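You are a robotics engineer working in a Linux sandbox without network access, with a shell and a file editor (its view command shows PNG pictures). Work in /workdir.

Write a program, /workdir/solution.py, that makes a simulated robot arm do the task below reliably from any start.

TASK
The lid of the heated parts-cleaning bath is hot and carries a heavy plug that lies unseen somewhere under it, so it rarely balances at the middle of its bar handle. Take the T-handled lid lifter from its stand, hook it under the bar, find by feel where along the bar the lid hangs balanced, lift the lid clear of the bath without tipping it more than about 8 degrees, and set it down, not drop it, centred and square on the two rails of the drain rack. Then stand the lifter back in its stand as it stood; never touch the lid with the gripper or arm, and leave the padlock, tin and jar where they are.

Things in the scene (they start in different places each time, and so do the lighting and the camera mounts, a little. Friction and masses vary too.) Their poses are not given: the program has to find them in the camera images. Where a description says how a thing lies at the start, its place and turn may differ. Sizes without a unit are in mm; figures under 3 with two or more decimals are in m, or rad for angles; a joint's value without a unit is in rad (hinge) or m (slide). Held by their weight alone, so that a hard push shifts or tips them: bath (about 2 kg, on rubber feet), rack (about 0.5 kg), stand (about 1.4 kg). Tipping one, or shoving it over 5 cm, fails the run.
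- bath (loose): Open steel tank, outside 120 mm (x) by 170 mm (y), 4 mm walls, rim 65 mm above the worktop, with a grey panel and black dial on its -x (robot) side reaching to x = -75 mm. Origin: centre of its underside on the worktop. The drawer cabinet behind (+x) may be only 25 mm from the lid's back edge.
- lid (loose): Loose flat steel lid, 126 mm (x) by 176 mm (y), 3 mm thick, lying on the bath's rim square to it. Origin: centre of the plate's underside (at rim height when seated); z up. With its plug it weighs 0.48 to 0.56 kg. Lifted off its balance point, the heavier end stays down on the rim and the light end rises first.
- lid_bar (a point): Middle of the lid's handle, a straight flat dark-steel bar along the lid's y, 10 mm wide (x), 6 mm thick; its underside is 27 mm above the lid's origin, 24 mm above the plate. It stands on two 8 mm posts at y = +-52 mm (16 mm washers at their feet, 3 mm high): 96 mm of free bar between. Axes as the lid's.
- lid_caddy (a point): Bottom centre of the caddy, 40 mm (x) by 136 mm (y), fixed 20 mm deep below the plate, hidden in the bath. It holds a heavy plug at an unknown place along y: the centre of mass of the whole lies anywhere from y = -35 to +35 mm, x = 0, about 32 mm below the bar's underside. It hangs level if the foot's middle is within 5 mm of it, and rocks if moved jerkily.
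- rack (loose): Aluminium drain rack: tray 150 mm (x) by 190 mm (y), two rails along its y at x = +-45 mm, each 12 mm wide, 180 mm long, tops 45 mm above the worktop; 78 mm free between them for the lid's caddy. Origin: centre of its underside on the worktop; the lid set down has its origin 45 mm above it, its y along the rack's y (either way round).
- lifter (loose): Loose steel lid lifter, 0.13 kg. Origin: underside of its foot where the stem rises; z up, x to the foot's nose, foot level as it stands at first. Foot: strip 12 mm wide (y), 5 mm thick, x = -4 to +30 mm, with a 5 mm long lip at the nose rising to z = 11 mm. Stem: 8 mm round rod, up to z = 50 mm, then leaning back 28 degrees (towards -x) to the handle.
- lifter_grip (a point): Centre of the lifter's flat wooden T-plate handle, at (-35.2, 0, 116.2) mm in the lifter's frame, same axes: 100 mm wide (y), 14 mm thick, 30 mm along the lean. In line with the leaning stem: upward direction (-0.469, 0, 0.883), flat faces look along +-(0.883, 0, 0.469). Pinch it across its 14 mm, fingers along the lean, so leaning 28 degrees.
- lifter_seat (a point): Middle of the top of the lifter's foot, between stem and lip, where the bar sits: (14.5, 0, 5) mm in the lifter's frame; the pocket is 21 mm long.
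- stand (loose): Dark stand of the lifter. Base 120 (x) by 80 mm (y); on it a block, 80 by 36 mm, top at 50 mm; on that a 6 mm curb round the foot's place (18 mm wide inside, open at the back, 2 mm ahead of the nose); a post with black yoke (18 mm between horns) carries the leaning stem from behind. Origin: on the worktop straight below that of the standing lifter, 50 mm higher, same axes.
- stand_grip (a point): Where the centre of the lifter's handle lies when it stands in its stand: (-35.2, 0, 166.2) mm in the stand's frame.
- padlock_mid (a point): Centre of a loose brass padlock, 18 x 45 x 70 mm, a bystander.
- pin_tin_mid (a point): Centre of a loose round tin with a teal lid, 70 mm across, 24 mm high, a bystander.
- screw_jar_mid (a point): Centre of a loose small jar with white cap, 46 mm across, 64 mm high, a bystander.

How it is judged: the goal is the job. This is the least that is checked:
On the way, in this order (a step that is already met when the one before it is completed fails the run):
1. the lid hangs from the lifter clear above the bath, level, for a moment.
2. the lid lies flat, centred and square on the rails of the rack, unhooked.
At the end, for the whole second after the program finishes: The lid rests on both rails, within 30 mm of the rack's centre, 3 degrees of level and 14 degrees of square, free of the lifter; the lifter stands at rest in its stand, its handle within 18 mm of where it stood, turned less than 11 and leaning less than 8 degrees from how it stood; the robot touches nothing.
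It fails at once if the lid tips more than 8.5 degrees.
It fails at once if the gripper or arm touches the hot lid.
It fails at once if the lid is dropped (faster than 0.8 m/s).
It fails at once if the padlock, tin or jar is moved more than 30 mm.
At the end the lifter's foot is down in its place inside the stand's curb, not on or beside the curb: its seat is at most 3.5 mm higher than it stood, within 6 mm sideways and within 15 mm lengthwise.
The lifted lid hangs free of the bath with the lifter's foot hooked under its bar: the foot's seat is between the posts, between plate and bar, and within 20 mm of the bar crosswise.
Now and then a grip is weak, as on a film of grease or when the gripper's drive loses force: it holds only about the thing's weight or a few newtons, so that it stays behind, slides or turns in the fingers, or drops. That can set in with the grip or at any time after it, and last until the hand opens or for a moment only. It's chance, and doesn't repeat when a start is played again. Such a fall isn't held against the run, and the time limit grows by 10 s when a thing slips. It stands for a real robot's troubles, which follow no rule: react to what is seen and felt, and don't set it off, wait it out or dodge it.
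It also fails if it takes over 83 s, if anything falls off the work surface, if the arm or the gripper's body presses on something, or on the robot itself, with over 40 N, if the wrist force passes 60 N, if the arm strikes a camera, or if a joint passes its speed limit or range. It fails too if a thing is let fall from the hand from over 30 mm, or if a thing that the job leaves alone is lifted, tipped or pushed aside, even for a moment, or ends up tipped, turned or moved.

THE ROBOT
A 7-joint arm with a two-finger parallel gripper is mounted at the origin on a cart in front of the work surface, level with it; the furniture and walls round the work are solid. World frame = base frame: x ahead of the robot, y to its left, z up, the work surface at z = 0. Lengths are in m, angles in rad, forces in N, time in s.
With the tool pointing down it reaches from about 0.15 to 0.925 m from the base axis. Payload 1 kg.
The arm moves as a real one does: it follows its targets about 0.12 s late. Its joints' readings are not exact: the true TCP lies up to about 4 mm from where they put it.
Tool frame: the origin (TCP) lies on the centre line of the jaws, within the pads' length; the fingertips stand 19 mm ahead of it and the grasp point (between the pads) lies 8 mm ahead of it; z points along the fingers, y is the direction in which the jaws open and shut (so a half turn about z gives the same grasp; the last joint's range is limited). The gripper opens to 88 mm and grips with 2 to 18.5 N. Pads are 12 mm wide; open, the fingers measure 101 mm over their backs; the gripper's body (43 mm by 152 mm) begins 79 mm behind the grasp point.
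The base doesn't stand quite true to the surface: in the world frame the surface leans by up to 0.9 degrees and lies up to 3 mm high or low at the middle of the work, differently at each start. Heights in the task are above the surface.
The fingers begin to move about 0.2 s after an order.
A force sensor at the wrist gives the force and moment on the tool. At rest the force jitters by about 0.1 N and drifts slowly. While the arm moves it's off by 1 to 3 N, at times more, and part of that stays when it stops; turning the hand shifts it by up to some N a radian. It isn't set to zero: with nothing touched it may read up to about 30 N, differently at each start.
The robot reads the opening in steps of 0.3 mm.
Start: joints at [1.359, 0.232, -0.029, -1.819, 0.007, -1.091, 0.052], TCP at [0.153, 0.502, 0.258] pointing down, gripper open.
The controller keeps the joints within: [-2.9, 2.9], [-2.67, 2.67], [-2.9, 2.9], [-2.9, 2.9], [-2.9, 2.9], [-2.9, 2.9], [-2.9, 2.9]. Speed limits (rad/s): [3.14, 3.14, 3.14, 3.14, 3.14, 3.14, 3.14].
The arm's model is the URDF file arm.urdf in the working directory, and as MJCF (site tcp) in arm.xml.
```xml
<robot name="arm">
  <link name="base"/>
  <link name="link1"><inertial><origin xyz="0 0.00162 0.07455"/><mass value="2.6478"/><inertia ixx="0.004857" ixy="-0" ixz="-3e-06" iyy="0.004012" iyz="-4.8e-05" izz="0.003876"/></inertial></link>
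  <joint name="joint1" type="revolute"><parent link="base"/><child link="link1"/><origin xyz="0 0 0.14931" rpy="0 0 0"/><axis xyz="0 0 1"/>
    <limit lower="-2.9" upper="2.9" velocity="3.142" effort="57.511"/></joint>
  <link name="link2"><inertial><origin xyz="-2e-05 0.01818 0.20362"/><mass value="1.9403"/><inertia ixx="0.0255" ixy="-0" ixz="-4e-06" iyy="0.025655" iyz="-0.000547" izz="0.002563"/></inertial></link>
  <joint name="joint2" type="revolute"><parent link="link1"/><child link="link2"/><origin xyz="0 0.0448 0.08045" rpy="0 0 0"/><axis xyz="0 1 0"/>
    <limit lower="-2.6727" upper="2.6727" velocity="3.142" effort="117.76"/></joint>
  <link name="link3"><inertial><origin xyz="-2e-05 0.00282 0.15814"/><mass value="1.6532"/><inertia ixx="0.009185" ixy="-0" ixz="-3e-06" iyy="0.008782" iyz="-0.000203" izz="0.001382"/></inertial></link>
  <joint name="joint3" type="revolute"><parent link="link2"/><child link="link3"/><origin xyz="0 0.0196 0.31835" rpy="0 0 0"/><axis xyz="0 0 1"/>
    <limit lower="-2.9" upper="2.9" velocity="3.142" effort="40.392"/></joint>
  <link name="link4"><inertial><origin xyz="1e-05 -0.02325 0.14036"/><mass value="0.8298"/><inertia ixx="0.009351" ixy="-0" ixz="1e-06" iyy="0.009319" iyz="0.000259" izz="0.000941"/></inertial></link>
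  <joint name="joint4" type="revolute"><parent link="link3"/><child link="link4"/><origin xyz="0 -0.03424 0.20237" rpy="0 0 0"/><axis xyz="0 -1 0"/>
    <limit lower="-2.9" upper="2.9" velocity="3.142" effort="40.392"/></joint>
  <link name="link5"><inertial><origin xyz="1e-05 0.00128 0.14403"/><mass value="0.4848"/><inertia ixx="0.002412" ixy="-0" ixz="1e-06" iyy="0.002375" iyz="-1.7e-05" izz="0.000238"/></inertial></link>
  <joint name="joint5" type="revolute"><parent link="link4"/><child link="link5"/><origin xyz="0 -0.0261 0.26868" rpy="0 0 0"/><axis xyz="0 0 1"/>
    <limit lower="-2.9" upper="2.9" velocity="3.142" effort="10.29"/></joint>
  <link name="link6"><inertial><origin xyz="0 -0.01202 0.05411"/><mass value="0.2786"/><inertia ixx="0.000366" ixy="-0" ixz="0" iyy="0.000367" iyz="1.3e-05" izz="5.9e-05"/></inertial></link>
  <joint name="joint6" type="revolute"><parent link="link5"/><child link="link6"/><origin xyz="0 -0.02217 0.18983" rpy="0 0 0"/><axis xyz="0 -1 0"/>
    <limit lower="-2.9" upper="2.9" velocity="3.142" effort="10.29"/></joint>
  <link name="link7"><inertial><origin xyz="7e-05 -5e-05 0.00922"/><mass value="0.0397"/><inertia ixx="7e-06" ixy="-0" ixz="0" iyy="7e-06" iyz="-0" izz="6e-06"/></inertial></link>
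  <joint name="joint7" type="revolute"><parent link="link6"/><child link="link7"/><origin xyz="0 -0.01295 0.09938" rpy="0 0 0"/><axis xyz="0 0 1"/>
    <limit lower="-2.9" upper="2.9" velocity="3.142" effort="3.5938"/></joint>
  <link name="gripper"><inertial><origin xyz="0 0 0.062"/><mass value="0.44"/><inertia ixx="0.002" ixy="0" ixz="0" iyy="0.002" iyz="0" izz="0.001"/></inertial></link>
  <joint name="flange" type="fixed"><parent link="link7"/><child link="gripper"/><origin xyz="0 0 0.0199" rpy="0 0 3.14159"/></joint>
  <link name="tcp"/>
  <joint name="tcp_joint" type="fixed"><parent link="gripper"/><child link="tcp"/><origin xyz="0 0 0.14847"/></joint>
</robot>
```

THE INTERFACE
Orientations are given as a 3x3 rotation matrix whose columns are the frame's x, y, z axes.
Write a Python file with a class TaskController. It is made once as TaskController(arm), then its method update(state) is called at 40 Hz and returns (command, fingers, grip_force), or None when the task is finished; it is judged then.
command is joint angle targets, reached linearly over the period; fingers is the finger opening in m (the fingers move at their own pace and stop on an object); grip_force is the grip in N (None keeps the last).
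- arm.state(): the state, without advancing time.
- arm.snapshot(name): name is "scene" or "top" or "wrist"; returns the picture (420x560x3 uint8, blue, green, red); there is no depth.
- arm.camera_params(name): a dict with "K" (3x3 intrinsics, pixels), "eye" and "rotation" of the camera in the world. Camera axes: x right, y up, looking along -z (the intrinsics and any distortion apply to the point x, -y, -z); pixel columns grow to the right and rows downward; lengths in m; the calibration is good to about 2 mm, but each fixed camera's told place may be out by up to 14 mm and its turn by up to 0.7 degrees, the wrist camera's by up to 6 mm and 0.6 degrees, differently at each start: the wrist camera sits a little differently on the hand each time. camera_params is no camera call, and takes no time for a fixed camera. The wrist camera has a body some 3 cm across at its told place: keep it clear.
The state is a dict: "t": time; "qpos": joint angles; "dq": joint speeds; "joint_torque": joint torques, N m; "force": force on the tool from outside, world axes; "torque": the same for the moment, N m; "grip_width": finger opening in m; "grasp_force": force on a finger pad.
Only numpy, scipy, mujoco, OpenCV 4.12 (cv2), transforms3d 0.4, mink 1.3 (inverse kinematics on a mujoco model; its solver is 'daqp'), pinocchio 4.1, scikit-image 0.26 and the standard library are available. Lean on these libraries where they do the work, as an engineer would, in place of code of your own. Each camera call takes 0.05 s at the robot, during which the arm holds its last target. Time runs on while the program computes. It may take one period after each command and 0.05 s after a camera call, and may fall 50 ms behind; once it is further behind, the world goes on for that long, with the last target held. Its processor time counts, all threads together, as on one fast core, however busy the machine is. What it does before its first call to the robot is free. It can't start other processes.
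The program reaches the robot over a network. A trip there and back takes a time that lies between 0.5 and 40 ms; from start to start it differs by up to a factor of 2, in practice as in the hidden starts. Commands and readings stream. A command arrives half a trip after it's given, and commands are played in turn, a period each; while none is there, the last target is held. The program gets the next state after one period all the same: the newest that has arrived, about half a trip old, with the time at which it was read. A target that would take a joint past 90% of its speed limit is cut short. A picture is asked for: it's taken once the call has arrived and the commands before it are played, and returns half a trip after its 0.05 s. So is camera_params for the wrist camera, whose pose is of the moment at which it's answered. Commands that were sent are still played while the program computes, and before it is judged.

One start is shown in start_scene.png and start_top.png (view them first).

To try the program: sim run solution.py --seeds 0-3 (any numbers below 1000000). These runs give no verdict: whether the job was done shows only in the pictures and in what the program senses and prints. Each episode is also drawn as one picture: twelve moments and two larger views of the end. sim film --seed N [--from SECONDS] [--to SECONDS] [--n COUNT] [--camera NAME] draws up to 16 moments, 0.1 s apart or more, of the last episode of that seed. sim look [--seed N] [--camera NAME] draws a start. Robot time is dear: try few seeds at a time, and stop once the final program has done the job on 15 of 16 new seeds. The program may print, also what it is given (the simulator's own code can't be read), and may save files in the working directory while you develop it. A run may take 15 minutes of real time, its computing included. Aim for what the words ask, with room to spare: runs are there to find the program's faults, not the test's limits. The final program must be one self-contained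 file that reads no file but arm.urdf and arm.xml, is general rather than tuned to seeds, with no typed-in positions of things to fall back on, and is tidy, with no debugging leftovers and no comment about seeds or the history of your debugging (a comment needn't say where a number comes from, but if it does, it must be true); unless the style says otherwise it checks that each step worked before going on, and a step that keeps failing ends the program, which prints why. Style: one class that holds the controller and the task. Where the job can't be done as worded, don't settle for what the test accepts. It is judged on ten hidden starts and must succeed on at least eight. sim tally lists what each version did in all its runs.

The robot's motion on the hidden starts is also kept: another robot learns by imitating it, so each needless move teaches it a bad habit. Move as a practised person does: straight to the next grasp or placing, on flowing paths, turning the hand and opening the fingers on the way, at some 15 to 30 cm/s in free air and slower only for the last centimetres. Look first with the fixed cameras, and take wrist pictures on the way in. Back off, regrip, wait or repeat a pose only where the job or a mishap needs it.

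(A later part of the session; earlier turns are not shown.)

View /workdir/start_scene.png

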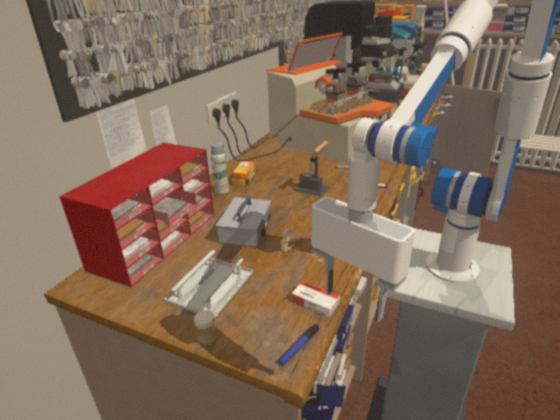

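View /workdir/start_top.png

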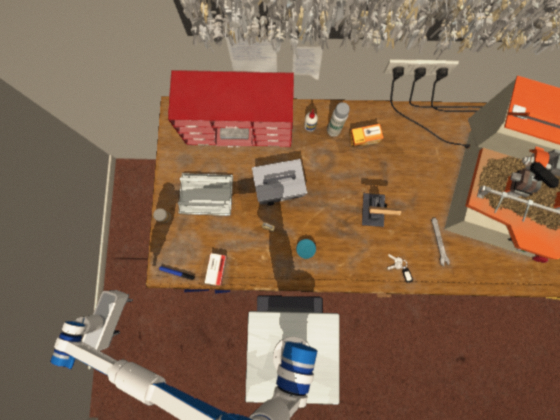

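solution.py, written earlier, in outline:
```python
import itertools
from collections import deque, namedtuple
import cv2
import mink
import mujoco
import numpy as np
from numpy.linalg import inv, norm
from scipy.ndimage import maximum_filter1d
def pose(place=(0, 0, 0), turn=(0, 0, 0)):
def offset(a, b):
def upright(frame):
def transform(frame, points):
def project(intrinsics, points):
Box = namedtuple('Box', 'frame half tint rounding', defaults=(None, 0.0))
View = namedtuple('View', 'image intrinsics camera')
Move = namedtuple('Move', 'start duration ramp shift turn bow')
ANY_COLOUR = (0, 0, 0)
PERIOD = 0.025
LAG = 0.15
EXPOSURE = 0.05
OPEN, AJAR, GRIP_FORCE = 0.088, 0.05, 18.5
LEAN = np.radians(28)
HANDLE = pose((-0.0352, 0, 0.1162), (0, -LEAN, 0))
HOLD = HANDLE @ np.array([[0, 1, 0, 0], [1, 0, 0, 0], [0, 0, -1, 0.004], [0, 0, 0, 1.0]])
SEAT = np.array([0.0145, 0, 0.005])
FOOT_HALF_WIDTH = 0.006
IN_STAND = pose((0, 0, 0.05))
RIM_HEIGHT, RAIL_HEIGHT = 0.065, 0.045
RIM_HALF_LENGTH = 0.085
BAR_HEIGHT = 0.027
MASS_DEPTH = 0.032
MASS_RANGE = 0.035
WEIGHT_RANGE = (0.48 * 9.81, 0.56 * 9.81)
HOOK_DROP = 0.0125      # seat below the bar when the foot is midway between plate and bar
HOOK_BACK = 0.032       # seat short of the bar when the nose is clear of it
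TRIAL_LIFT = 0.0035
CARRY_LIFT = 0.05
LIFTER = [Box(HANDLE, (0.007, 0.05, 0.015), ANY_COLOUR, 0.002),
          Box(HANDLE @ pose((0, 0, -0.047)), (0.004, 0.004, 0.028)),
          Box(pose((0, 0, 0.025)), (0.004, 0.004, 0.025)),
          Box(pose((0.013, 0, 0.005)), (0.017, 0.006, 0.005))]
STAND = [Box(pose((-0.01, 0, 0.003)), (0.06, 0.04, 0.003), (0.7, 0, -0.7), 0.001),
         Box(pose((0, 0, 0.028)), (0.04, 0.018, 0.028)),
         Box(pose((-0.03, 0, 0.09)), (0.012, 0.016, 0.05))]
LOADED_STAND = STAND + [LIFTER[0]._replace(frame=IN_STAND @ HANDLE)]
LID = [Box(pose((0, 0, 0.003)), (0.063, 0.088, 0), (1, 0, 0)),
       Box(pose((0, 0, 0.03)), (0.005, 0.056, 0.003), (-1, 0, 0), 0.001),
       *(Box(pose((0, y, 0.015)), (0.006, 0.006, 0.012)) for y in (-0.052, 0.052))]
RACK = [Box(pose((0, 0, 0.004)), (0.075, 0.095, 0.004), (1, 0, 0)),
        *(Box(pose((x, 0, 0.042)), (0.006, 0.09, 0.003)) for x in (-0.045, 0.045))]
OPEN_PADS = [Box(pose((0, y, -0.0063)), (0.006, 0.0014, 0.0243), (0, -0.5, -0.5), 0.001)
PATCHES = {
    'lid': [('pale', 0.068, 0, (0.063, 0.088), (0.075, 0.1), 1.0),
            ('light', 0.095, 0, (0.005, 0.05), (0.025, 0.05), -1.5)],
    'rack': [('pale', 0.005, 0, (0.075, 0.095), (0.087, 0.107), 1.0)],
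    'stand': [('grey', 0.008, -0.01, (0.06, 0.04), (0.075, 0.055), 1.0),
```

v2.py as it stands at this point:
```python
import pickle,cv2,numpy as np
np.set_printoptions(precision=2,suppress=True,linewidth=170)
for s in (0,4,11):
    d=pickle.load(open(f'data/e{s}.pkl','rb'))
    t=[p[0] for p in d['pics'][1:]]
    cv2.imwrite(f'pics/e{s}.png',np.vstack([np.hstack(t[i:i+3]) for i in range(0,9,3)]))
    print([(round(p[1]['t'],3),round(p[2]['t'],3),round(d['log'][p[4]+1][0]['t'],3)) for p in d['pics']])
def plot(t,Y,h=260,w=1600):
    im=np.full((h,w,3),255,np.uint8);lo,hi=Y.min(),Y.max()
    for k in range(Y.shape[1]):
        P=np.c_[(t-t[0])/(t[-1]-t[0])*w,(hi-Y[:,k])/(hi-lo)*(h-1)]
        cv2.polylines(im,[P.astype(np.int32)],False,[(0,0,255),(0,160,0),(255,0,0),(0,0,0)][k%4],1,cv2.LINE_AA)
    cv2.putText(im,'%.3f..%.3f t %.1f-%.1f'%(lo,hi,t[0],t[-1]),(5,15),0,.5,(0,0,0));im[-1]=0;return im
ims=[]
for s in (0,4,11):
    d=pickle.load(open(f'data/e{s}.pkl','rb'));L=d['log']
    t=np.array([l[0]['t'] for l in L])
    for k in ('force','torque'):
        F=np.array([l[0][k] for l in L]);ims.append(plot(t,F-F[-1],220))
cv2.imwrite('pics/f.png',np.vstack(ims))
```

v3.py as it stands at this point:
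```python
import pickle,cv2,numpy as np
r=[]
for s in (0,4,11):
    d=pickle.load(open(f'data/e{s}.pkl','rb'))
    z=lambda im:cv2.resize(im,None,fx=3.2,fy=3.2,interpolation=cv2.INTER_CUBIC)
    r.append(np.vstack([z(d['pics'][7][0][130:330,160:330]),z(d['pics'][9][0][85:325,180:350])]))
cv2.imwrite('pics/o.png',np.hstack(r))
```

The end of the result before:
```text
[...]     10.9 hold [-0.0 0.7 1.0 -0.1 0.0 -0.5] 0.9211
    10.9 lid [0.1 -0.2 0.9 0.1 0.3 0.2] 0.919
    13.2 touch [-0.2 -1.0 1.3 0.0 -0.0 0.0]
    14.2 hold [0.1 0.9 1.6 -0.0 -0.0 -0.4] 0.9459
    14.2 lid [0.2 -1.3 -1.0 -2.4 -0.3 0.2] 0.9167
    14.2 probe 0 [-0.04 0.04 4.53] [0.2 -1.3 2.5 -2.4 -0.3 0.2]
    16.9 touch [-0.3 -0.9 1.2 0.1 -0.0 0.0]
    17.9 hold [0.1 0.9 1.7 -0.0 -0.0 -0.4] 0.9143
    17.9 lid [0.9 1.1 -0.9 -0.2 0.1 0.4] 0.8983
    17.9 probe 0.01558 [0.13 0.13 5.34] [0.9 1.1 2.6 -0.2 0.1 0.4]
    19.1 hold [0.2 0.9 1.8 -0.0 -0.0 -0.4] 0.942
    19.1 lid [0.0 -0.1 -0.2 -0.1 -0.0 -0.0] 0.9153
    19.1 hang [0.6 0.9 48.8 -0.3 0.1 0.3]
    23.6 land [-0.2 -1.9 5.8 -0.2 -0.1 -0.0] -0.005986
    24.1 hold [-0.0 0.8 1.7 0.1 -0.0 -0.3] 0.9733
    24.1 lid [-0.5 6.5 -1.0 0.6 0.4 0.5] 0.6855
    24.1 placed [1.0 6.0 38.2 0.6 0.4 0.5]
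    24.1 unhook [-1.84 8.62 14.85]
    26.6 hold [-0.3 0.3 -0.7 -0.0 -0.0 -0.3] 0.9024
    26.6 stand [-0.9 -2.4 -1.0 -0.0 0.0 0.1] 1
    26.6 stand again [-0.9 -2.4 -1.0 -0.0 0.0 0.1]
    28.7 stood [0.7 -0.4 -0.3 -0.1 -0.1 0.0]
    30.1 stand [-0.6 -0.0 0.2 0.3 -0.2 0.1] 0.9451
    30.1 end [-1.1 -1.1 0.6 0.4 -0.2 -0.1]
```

View /workdir/pics/film_20_0.png

```bash
cd /workdir; cat > show.py <<'E'
import sys,pickle,cv2,numpy as np
from solution import *
def plot(t,Y,lab,h=170,w=1680):
    im=np.full((h,w,3),255,np.uint8);lo,hi=Y.min(),Y.max()+1e-9
    for s in range(int(t[-1])+1): x=int(s/t[-1]*w);cv2.line(im,(x,0),(x,h),(225,225,225));cv2.putText(im,str(s),(x,h-3),0,.35,(90,90,90))
    for k in range(Y.shape[1]):
        P=np.c_[t/t[-1]*w,(hi-Y[:,k])/(hi-lo)*(h-1)]
        cv2.polylines(im,[P.astype(np.int32)],False,[(0,0,255),(0,160,0),(255,0,0),(0,0,0)][k%4],1,cv2.LINE_AA)
    cv2.putText(im,lab+' %.3f..%.3f'%(lo,hi),(5,15),0,.5,(0,0,0));im[-1]=0;return im
d=pickle.load(open(f'data/r{sys.argv[1]}.pkl','rb'));c=TaskController(None)
L=d['st'];t=np.array([l[0]['t'] for l in L]);g=lambda k:np.array([l[0][k] for l in L]).reshape(len(L),-1)
P=np.array([c.tool(l[0]['qpos'])[:3,3] for l in L]);C=np.array([c.tool(l[1])[:3,3] for l in L])
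cv2.imwrite('pics/f.png',np.vstack([plot(t,g('force')-g('force')[0],'F',260),plot(t,g('torque')-g('torque')[0],'T'),plot(t,np.c_[g('grasp_force'),g('grip_width')*1e3].clip(0,25),'grip'),plot(t,np.linalg.norm(np.gradient(P,t,axis=0),axis=1)[:,None],'speed'),plot(t,(P-C).clip(-.003,.003),'err'),plot(t,P,'P')]))
ims=[]
for i,(n,tt,im) in enumerate(d['pics']):
    if i<2 or (len(sys.argv)>2 and not float(sys.argv[2])<=tt<=float(sys.argv[3])): continue
    im=im.copy()
    for k,K,cam,prior,boxes,spread,bl,reach,(T,q) in d['fits']:
        if k==i and n=='wrist':
            P_,_,_=c.edge_profiles(View(np.float32(im),K,cam),T,[Box(*b) for b in boxes],[Box(*b) for b in bl],2)
            for u in np.rint(project(K,transform(inv(cam)@T,P_))).astype(int):
                if 0<=u[0]<560 and 0<=u[1]<420: im[u[1],u[0]]=(0,255,0)
    im=im[:,70:490].copy();cv2.putText(im,'%.1f'%tt,(5,20),0,.7,(255,255,0),2);ims.append(im)
ims=ims[:16]
while len(ims)%4: ims.append(ims[0]*0)
cv2.imwrite('pics/o.png',np.vstack([np.hstack(ims[i:i+4]) for i in range(0,len(ims),4)]))
E
python show.py 0
```

View /workdir/pics/o.png

View /workdir/pics/f.png

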